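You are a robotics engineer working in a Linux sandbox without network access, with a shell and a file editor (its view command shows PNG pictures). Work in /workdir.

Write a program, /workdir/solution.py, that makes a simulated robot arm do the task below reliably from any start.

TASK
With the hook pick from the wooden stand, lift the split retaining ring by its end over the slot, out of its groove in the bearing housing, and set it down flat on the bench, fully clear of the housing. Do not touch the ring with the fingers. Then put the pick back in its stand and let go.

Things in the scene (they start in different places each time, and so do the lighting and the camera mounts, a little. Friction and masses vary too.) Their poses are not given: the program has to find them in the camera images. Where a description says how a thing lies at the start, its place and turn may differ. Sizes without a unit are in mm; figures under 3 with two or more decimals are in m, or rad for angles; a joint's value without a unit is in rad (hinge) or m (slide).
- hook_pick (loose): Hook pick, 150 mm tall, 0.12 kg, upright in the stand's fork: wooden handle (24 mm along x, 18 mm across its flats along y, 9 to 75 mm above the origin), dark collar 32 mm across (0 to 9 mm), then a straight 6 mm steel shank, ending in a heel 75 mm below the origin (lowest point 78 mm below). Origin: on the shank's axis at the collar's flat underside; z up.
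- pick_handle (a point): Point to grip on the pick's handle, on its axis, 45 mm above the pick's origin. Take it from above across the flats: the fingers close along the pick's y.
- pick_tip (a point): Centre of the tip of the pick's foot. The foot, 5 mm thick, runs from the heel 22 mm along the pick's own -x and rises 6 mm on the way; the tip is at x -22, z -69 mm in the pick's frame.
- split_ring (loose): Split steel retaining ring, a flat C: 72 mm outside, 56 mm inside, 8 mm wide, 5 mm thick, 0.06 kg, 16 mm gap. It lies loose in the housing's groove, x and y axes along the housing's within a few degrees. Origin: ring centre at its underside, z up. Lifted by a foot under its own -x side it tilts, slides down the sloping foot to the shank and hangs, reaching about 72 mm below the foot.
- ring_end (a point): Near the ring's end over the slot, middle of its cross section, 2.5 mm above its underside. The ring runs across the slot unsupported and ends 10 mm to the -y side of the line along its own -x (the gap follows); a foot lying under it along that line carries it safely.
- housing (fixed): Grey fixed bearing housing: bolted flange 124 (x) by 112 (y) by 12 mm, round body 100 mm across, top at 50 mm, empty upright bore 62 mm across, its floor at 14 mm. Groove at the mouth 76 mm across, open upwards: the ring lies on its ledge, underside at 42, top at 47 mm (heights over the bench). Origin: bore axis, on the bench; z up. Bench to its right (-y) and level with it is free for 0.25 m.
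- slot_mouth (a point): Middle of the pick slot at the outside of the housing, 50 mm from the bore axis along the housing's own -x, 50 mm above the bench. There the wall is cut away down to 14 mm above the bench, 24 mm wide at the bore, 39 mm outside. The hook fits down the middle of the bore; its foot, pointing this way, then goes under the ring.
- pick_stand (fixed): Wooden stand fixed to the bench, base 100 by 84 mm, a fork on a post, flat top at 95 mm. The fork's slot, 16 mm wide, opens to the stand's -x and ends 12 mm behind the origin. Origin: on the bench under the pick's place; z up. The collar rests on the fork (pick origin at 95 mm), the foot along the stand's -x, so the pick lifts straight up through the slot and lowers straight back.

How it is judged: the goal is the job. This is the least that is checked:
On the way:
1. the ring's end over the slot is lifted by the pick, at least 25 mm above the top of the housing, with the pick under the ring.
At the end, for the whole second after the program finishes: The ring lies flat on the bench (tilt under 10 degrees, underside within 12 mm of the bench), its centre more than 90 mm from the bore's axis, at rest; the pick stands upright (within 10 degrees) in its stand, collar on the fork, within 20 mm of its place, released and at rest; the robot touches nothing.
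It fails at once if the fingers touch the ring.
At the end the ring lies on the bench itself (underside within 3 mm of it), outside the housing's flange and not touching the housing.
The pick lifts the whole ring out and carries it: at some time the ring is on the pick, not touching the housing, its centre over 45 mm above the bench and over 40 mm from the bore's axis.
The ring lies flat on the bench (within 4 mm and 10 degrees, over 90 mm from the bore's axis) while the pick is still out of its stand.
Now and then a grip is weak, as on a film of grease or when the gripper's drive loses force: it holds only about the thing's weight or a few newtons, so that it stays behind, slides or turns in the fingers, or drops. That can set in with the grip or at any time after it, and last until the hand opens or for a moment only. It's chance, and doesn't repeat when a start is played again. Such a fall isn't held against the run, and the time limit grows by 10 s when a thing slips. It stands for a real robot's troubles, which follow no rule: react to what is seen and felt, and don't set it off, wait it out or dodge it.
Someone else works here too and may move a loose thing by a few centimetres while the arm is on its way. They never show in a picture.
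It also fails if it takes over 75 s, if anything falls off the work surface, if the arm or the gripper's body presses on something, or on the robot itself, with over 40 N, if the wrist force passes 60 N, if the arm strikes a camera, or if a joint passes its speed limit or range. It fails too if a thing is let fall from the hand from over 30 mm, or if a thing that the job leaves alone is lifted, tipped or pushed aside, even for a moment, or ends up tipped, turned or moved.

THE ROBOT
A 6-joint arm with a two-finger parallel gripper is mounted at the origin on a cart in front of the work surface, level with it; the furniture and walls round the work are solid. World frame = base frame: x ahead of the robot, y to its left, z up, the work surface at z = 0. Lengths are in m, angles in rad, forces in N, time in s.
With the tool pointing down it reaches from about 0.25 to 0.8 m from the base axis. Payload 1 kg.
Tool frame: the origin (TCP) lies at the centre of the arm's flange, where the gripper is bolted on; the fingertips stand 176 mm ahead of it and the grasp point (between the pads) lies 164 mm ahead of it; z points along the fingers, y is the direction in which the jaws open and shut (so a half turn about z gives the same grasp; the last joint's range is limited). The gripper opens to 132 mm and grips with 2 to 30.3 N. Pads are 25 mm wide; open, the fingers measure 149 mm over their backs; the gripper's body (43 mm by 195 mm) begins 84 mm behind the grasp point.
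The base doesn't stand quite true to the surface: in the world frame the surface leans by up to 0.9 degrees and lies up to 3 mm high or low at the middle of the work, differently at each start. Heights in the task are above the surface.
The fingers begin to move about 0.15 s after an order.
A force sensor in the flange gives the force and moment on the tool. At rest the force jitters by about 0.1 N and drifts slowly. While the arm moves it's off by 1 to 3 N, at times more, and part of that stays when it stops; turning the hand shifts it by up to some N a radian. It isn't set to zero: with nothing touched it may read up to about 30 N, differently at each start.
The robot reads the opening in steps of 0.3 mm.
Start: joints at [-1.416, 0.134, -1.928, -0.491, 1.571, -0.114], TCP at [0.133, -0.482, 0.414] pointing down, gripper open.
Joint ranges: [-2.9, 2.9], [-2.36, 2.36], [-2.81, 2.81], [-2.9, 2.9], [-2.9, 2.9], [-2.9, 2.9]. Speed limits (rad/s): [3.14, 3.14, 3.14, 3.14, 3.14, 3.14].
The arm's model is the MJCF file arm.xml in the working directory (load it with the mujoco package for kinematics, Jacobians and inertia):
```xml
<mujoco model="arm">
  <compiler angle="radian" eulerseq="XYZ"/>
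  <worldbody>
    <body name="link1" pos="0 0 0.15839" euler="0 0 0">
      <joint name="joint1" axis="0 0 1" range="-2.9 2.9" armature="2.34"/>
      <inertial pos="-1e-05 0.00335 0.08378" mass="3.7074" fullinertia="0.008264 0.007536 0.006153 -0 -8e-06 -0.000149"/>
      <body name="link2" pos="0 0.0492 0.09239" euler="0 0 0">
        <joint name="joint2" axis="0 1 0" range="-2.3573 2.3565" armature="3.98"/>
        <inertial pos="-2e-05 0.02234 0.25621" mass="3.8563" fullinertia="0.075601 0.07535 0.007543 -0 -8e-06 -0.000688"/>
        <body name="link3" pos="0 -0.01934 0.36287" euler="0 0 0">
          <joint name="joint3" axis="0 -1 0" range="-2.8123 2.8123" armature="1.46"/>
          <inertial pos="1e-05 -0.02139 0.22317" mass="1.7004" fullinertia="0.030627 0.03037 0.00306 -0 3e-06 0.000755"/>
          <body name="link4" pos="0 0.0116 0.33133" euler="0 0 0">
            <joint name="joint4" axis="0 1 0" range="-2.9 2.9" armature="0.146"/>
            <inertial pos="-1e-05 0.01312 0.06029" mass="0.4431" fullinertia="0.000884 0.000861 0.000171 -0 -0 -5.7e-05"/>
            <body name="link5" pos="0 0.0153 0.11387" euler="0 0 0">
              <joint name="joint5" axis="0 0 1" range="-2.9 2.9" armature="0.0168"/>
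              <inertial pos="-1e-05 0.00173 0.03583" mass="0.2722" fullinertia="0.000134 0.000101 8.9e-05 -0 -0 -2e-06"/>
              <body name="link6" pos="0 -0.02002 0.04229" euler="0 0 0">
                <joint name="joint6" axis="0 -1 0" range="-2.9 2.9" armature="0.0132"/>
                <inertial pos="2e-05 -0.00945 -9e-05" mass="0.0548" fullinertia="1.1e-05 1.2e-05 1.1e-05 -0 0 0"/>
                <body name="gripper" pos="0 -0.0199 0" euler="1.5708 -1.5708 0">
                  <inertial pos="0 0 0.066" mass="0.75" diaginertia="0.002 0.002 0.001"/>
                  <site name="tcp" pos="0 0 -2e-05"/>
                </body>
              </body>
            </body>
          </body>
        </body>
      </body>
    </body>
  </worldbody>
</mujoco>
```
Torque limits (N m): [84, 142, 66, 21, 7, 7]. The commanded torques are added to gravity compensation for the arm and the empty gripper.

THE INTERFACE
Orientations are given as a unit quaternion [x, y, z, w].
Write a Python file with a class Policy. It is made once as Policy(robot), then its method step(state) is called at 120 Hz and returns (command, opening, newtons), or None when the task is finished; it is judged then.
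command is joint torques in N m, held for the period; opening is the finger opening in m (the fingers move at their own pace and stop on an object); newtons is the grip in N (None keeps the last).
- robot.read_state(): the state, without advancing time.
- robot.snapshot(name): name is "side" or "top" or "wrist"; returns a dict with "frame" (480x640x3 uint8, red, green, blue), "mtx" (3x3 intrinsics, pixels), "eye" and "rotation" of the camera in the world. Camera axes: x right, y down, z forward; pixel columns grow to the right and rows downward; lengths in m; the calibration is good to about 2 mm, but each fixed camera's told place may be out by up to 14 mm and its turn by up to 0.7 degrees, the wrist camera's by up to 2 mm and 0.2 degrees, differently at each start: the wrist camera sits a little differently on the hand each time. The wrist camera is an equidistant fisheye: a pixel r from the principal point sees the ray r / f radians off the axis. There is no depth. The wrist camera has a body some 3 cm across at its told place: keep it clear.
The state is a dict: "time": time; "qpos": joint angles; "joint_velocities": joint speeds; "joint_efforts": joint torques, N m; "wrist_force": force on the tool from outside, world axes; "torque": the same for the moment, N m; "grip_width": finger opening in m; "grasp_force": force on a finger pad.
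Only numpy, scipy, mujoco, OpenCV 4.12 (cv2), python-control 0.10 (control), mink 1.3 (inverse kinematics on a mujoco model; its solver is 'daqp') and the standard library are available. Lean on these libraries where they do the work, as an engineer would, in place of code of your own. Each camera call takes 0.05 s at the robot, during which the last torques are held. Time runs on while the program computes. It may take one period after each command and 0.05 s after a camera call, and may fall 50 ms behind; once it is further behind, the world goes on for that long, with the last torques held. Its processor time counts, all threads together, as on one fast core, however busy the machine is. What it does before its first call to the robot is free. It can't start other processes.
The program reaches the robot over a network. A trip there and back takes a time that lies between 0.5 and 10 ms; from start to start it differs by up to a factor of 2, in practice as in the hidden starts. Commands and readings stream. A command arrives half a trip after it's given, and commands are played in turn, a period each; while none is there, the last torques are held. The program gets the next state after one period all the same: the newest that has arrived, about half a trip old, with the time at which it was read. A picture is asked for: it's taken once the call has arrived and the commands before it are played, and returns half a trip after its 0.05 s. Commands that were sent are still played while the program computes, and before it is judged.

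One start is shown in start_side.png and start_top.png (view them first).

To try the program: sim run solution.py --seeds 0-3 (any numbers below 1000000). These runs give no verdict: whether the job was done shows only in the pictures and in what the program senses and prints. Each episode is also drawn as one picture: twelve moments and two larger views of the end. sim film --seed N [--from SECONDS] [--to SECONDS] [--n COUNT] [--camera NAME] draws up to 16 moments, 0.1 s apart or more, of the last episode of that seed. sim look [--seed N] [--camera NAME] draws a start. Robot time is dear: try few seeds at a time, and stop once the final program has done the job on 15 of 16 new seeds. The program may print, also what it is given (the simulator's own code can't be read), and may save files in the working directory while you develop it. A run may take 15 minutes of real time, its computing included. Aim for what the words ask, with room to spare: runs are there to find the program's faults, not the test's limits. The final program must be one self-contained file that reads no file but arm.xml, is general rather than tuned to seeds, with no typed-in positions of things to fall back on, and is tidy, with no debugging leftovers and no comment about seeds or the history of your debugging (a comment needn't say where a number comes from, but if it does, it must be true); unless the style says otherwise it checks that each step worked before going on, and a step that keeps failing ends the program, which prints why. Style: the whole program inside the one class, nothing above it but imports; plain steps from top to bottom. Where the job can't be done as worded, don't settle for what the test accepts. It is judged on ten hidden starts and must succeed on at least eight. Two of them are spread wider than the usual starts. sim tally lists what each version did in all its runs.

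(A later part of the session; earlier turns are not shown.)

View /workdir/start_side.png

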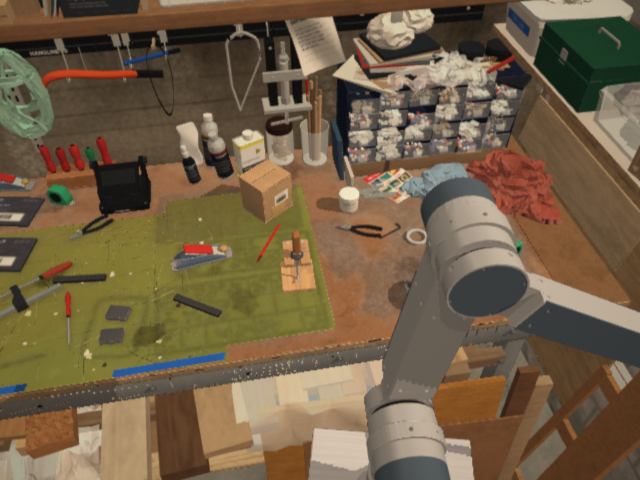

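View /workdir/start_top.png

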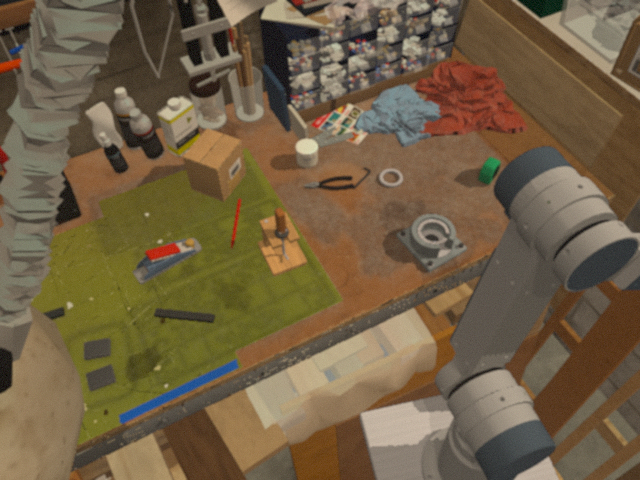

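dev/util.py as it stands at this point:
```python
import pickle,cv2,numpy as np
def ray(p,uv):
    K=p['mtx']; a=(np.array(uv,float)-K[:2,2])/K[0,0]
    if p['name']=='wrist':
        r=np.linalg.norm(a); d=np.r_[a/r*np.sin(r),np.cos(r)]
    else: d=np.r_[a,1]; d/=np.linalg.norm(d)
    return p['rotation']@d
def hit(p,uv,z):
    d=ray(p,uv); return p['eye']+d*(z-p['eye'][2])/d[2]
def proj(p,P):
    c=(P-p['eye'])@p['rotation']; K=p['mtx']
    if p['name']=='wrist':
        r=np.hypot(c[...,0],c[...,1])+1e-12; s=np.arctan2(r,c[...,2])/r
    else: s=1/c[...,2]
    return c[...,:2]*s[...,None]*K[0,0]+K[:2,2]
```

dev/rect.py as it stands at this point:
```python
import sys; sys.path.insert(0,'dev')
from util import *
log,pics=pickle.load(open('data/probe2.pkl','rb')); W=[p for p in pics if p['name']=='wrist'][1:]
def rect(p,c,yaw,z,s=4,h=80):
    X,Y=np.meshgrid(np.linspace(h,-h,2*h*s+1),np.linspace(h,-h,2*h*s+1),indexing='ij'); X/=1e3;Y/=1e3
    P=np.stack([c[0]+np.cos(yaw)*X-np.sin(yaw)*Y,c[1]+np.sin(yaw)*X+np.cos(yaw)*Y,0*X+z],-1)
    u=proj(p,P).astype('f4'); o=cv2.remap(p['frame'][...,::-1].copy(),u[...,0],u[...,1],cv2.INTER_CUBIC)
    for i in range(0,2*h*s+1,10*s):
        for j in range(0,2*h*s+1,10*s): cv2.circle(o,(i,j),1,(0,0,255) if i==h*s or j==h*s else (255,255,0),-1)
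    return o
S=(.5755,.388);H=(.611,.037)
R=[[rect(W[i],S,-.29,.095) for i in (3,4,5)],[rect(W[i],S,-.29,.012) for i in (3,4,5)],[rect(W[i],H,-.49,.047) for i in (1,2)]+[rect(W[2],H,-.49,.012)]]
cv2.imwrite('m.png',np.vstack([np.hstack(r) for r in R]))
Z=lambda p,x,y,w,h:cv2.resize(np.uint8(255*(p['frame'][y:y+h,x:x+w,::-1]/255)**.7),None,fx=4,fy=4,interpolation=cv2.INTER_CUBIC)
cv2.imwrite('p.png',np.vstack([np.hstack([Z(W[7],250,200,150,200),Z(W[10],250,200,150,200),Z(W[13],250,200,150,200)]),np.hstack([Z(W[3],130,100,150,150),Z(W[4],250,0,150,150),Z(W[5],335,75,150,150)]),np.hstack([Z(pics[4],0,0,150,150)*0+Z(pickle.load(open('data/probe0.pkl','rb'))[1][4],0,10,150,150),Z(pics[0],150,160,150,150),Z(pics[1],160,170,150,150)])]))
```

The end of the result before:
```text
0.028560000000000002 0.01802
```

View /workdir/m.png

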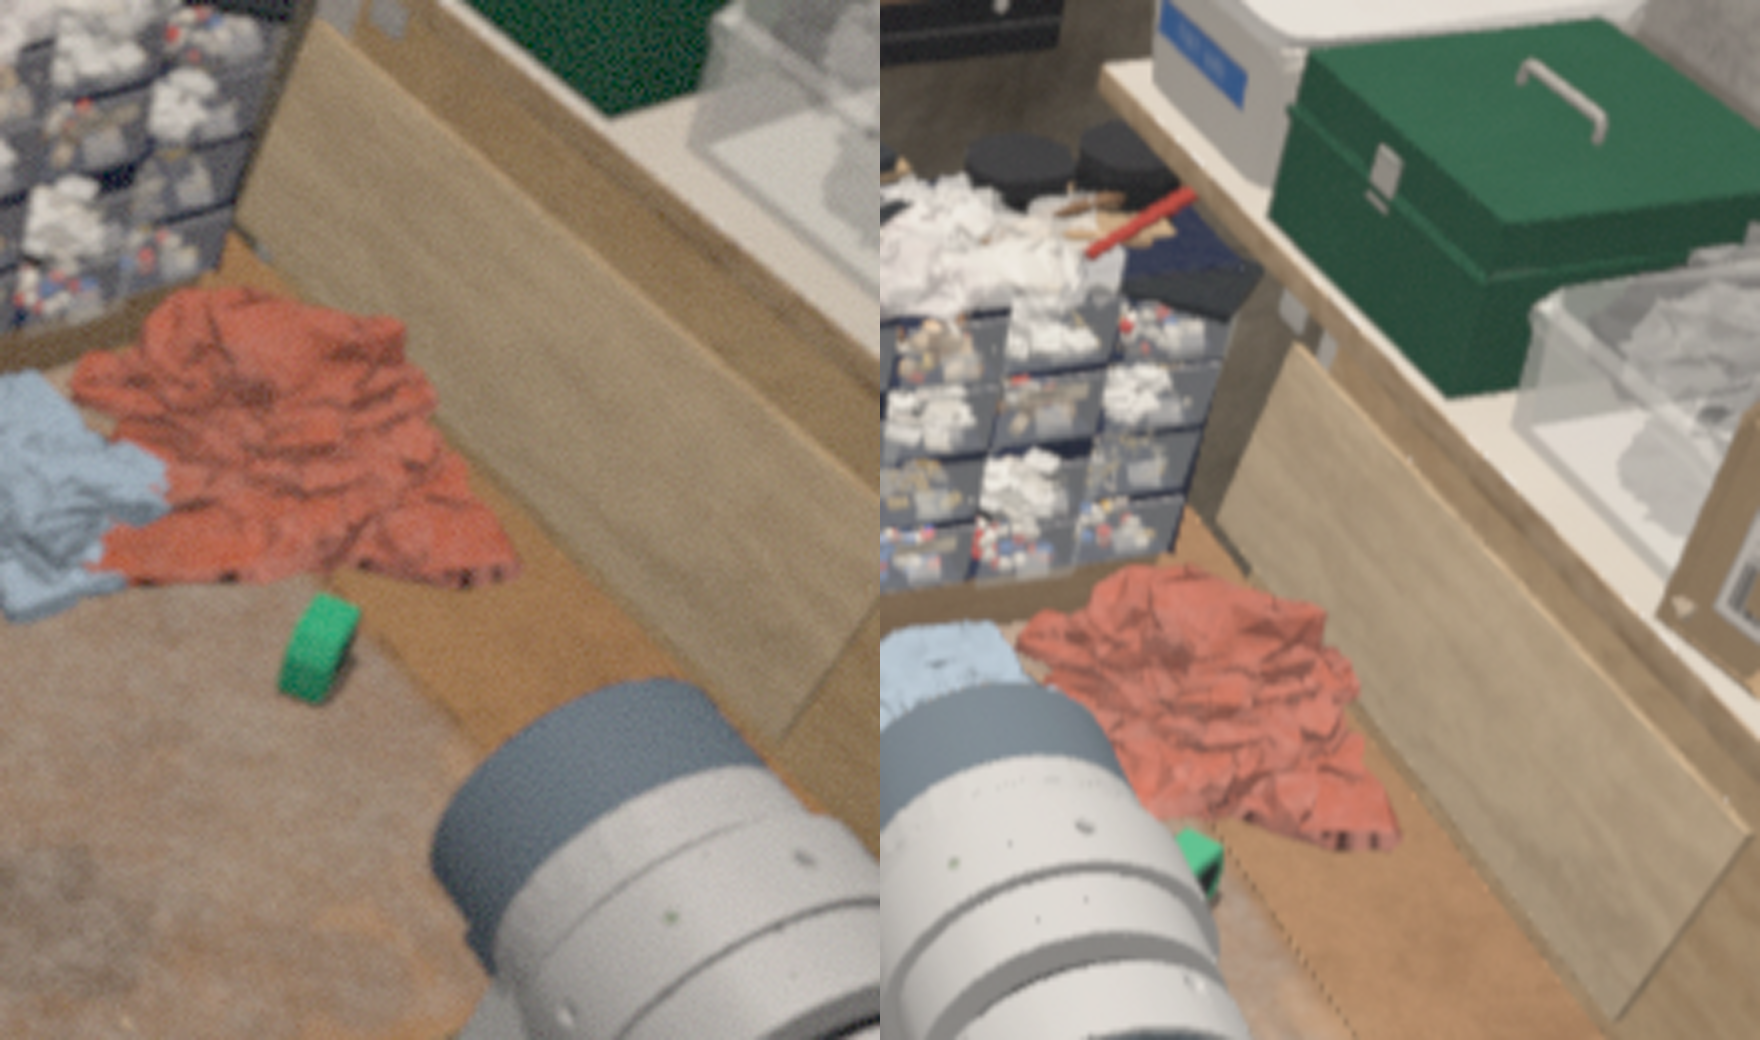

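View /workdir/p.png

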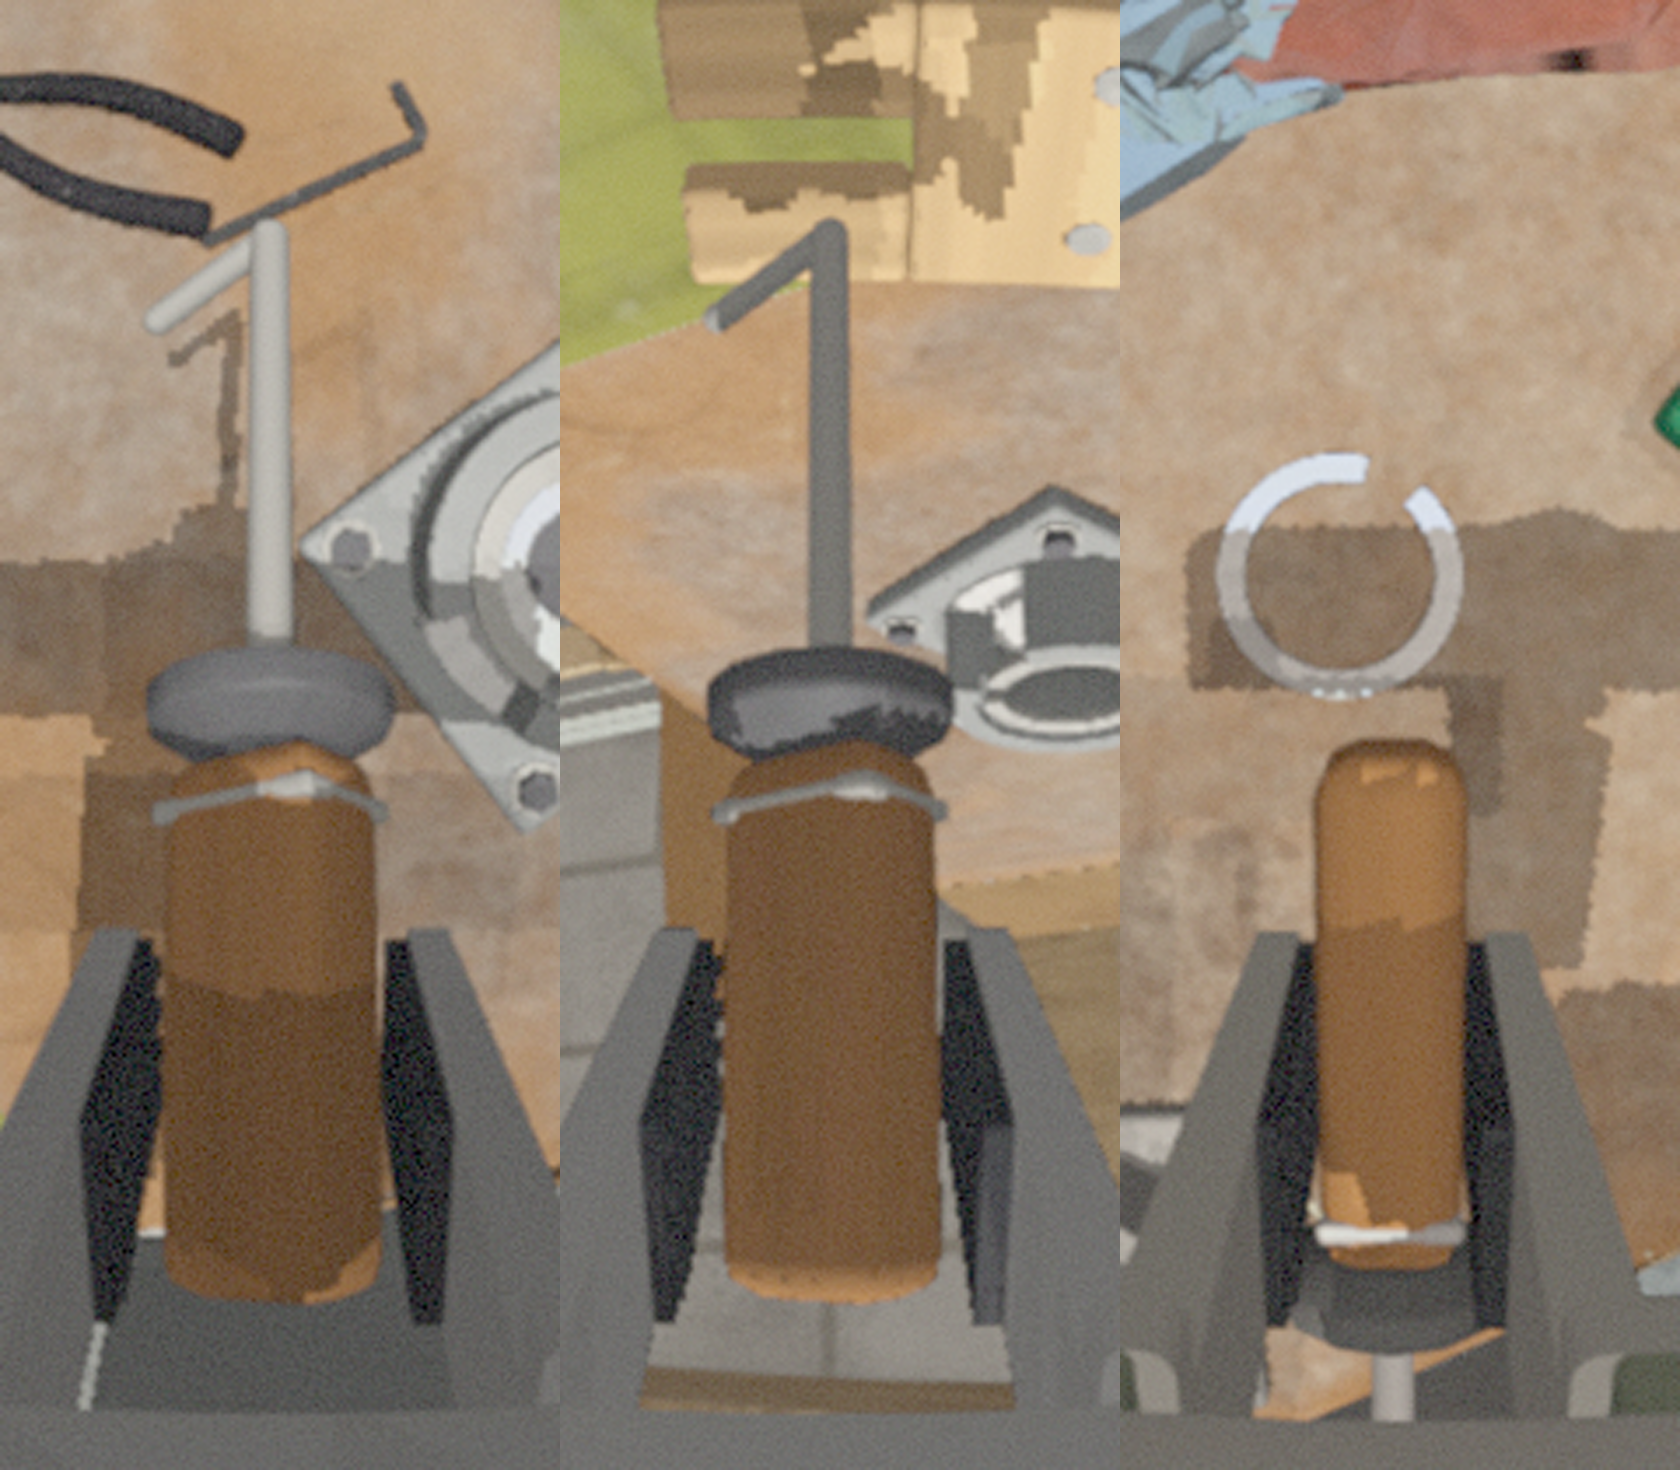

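```bash
cd /workdir; cat > dev/t8.py <<'E'
import sys; sys.path.insert(0,'dev')
from util import ray,hit
exec(open('dev/ld.py').read())
pics=pickle.load(open('data/probe0.pkl','rb'))[1]
def tri(a,b):
    A=np.zeros((3,3));B=np.zeros(3)
    for p,u in zip(pics,(a,b)): d=ray(p,u); M=np.eye(3)-np.outer(d,d); A+=M;B+=M@p['eye']
    return np.linalg.solve(A,B)
c=tri((420+612/4,117/4),(420+570/4,397/4)); print(c)
for u in ((220/4,70/4),(570/4,420/4),(878/4,735/4)): print('edge',hit(pics[1],(420+u[0],u[1]),c[2]))
print('board',hit(pics[1],(420+735/4,1020/4),0),hit(pics[1],(420+340/4,520/4),0))
box,circle=v.grid,v.circle
foot=v.rounded([(0,0,-75),(-22,0,-69)],2.5)
def pick(a):
    r,z0,z1,r0,c0,R,c1,r1,f0,f1,fw=a
    return v.make_part([v.rounded(box((-12+r,12-r),(-9+r,9-r),(z0+r,z1-r)),r),np.vstack([circle(r0,0),circle(R,c0),circle(R,c1),circle(r1,9)]),v.rounded([(0,0,0),(0,0,-75)],3),foot,box((-12-fw,12+fw),(-9-fw,9+fw),(f0,f1))])
sets=[]
l=load(6)[1]; sets.append([[view(p) for p in l[-3:]],v.pose(.609,-.3223,.0177,*np.radians([23.5,-31.7,91.9]))])
l=load(7)[1]; sets.append([[view(p) for p in l[16:19]],v.pose(.5488,.0514,.0316,*np.radians([-156.8,-23.1,111]))])
for i in (20,21): sets.append([[view(l[i])],l[i]['hand']@np.linalg.inv(l[19]['hand'])@sets[1][1]])
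for s,i in ((2,10),(3,11),(4,22),(5,21)): p=load(s)[1][i]; sets.append([[view(p)],p['fits'][0][1]])
def cost(part):
    c=0
    for X,f in sets:
        k=n=0
        for w in X: _,_,l,_,d,s=v.match_edges(w,part,f,2); k+=l@(s*np.exp(-d**2/1.0)); n+=l.sum()
        c+=k/n
    return c/len(sets)
a=np.array([5,9,75,12,2,15.2,5,10,13,15,0.])
for st in (1,1,1,.5,.5,.25):
    P=pick(a)
    for S in sets: S[1],su=v.refine(S[0],P,S[1],range(6))
    b=cost(P)
    for i in range(len(a)):
        for sg in (1,-1):
            c=a.copy();c[i]+=sg*st
            try:k=cost(pick(c))
            except Exception: continue
            if k>b+1e-4:a,b=c,k;break
    print(round(b,3),a)
print(fmt(np.linalg.inv(l[19]['hand'])@sets[1][1]))
for i,S in zip((20,21),sets[2:4]): print(fmt(np.linalg.inv(l[i]['hand'])@S[1]),v.support(S[0],P,S[1]))
for S in sets: print(round(v.support(S[0],P,S[1]),2),end=' ')
tile([draw(S[0][-1],[(P,S[1])],h,900//(2*h)) for S,h in zip(sets,(90,90,225,90))]+[draw(sets[4][0][0],[(P,sets[4][1])],90,5)],3,'m.png')
E
python dev/t8.py
```

View /workdir/m.png

```text
[ 0.738 -0.382  0.388]
edge [ 1.124 -0.237  0.388]
edge [ 0.691 -0.363  0.388]
edge [ 0.428 -0.436  0.388]
board [ 0.612 -0.556  0.   ] [ 1.164 -0.406  0.   ]
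0.69 [ 5.   9.  75.  12.   1.  15.2  6.  10.  14.  15.  -1. ]
0.694 [ 5.   9.  75.  12.   1.  15.2  6.  11.  14.  15.  -1. ]
0.698 [ 5.   9.  75.  12.   1.  15.2  6.  11.  14.  15.  -1. ]
0.699 [ 5.   9.  75.  12.   1.  15.2  5.5 10.5 14.  15.  -1. ]
0.699 [ 5.   9.  75.  12.   1.  15.2  5.5 10.5 14.  15.  -1. ]
0.701 [ 5.    9.25 75.   12.    1.   15.2   5.5  10.5  14.25 15.   -1.  ]
[ 36.2   0.3 -17.9 -78.6 -21.8  62. ]
[ 35.8   0.7 -15.9 -71.7 -34.4  60. ] 0.6587025893763915
[ 35.6   0.7 -16.5 -72.7 -32.8  60.6] 0.7379405721557366
0.99 0.76 0.66 0.74 0.95 0.96 0.92 0.93
```

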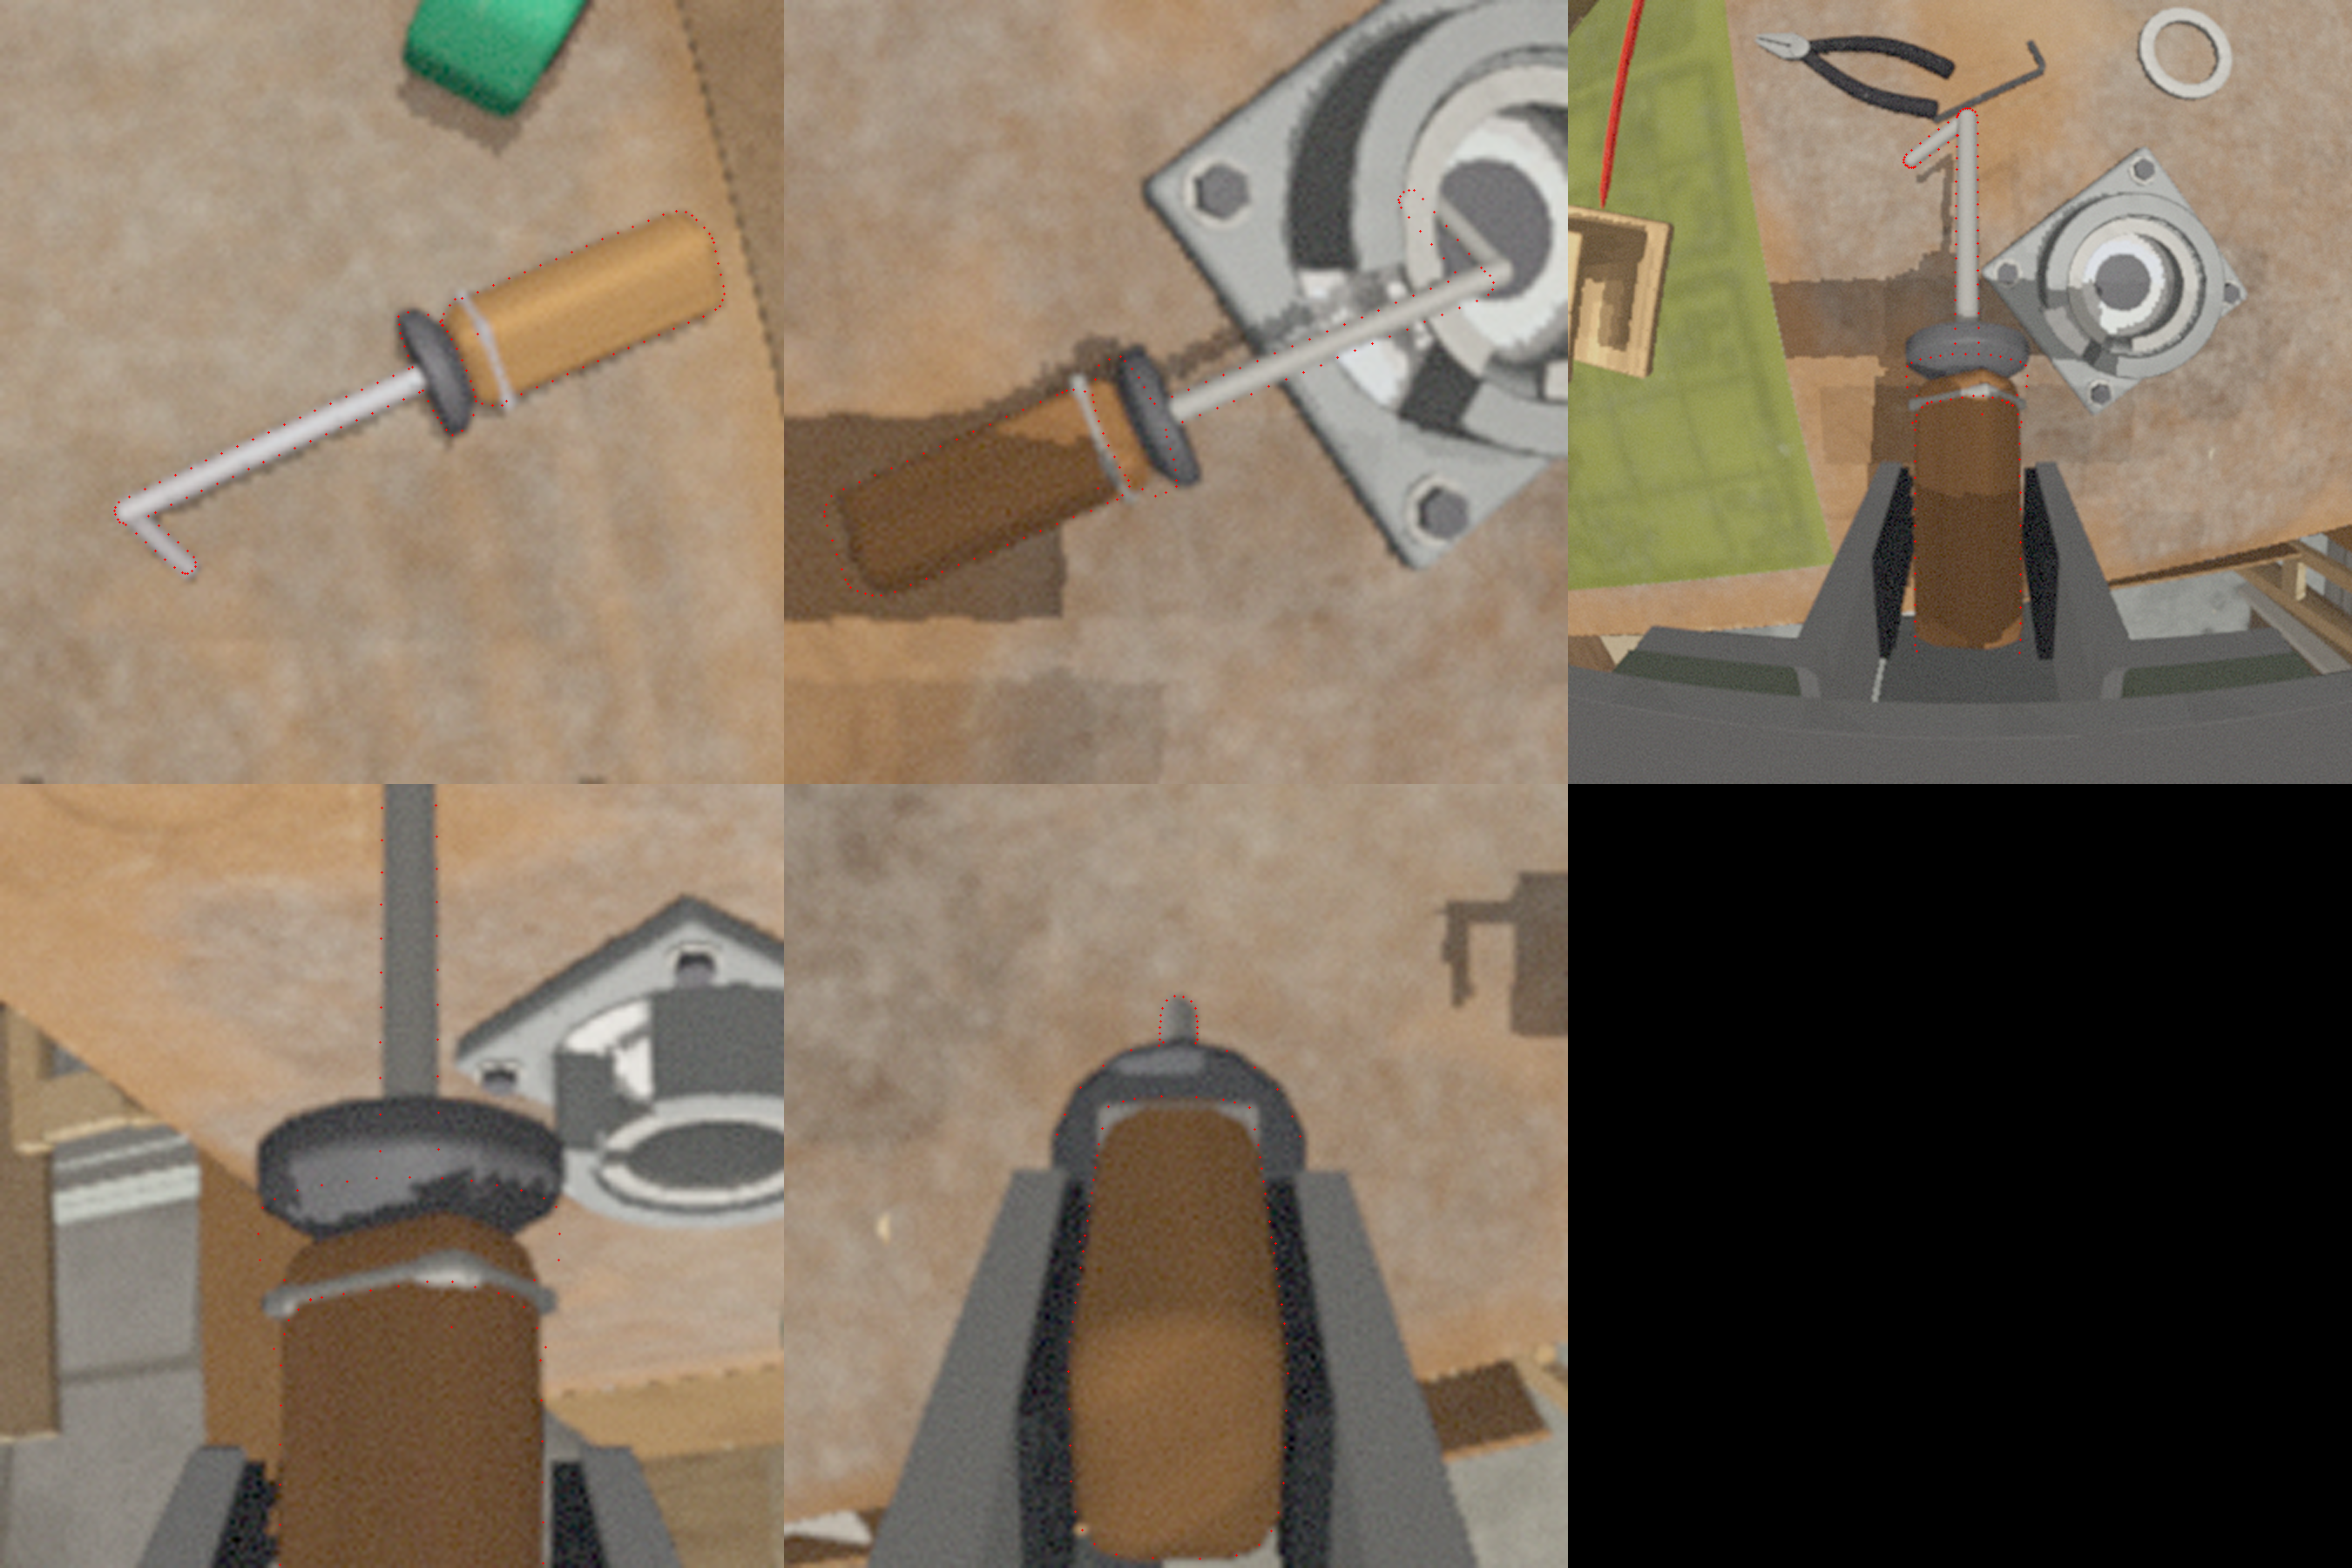

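```bash
cd /workdir; cat > dev/probe3.txt <<'E'


Logged = Policy
class Policy(Logged):
    def run(self):
        yield from self.look('top')
        yield from self.move(self.pose(.45,0,.3))
        for x,y,z,yaw,pitch in [(.5,.0,.33,-1.3,-1.0),(.68,.08,.33,-1.3,-1.0),(.56,.12,.42,-1.3,-1.0),(.6,.1,.36,0,-.9),(.55,.25,.36,0.4,-.9),(.5,.22,.36,1.3,-.95),(.62,.15,.36,1.3,-.95)]:
            try:
                yield from self.move(self.pose(x,y,z,yaw,pitch)); yield from self.look()
            except self.Setback as e: print(x,y,e)
E
cat solution.py dev/logger.txt dev/probe3.txt > dev/probe3.py; sim run dev/probe3.py --seeds 2 | tee dev/last.txt; mv $(grep -o 'data/r_.*pkl' dev/last.txt) data/sroom.pkl; python -c "
exec(open('dev/ld.py').read())
tile([np.uint8(255*(p['frame'][...,::-1]/255)**.7) for p in load('room')[1][1:]],3,'m.png')"
```

View /workdir/m.png

```text
seed 2: ran (15.77 s)
  peaks (forces smoothed over 0.04 s; joint_speed as a share of its limit): {'wrist_N': 1.17, 'joint_speed': 0.48}
  printed:
    LOG data/r_27187_30182.pkl
seed 2 drawn, picture: /workdir/pics/film_15_2.png
1 run
```

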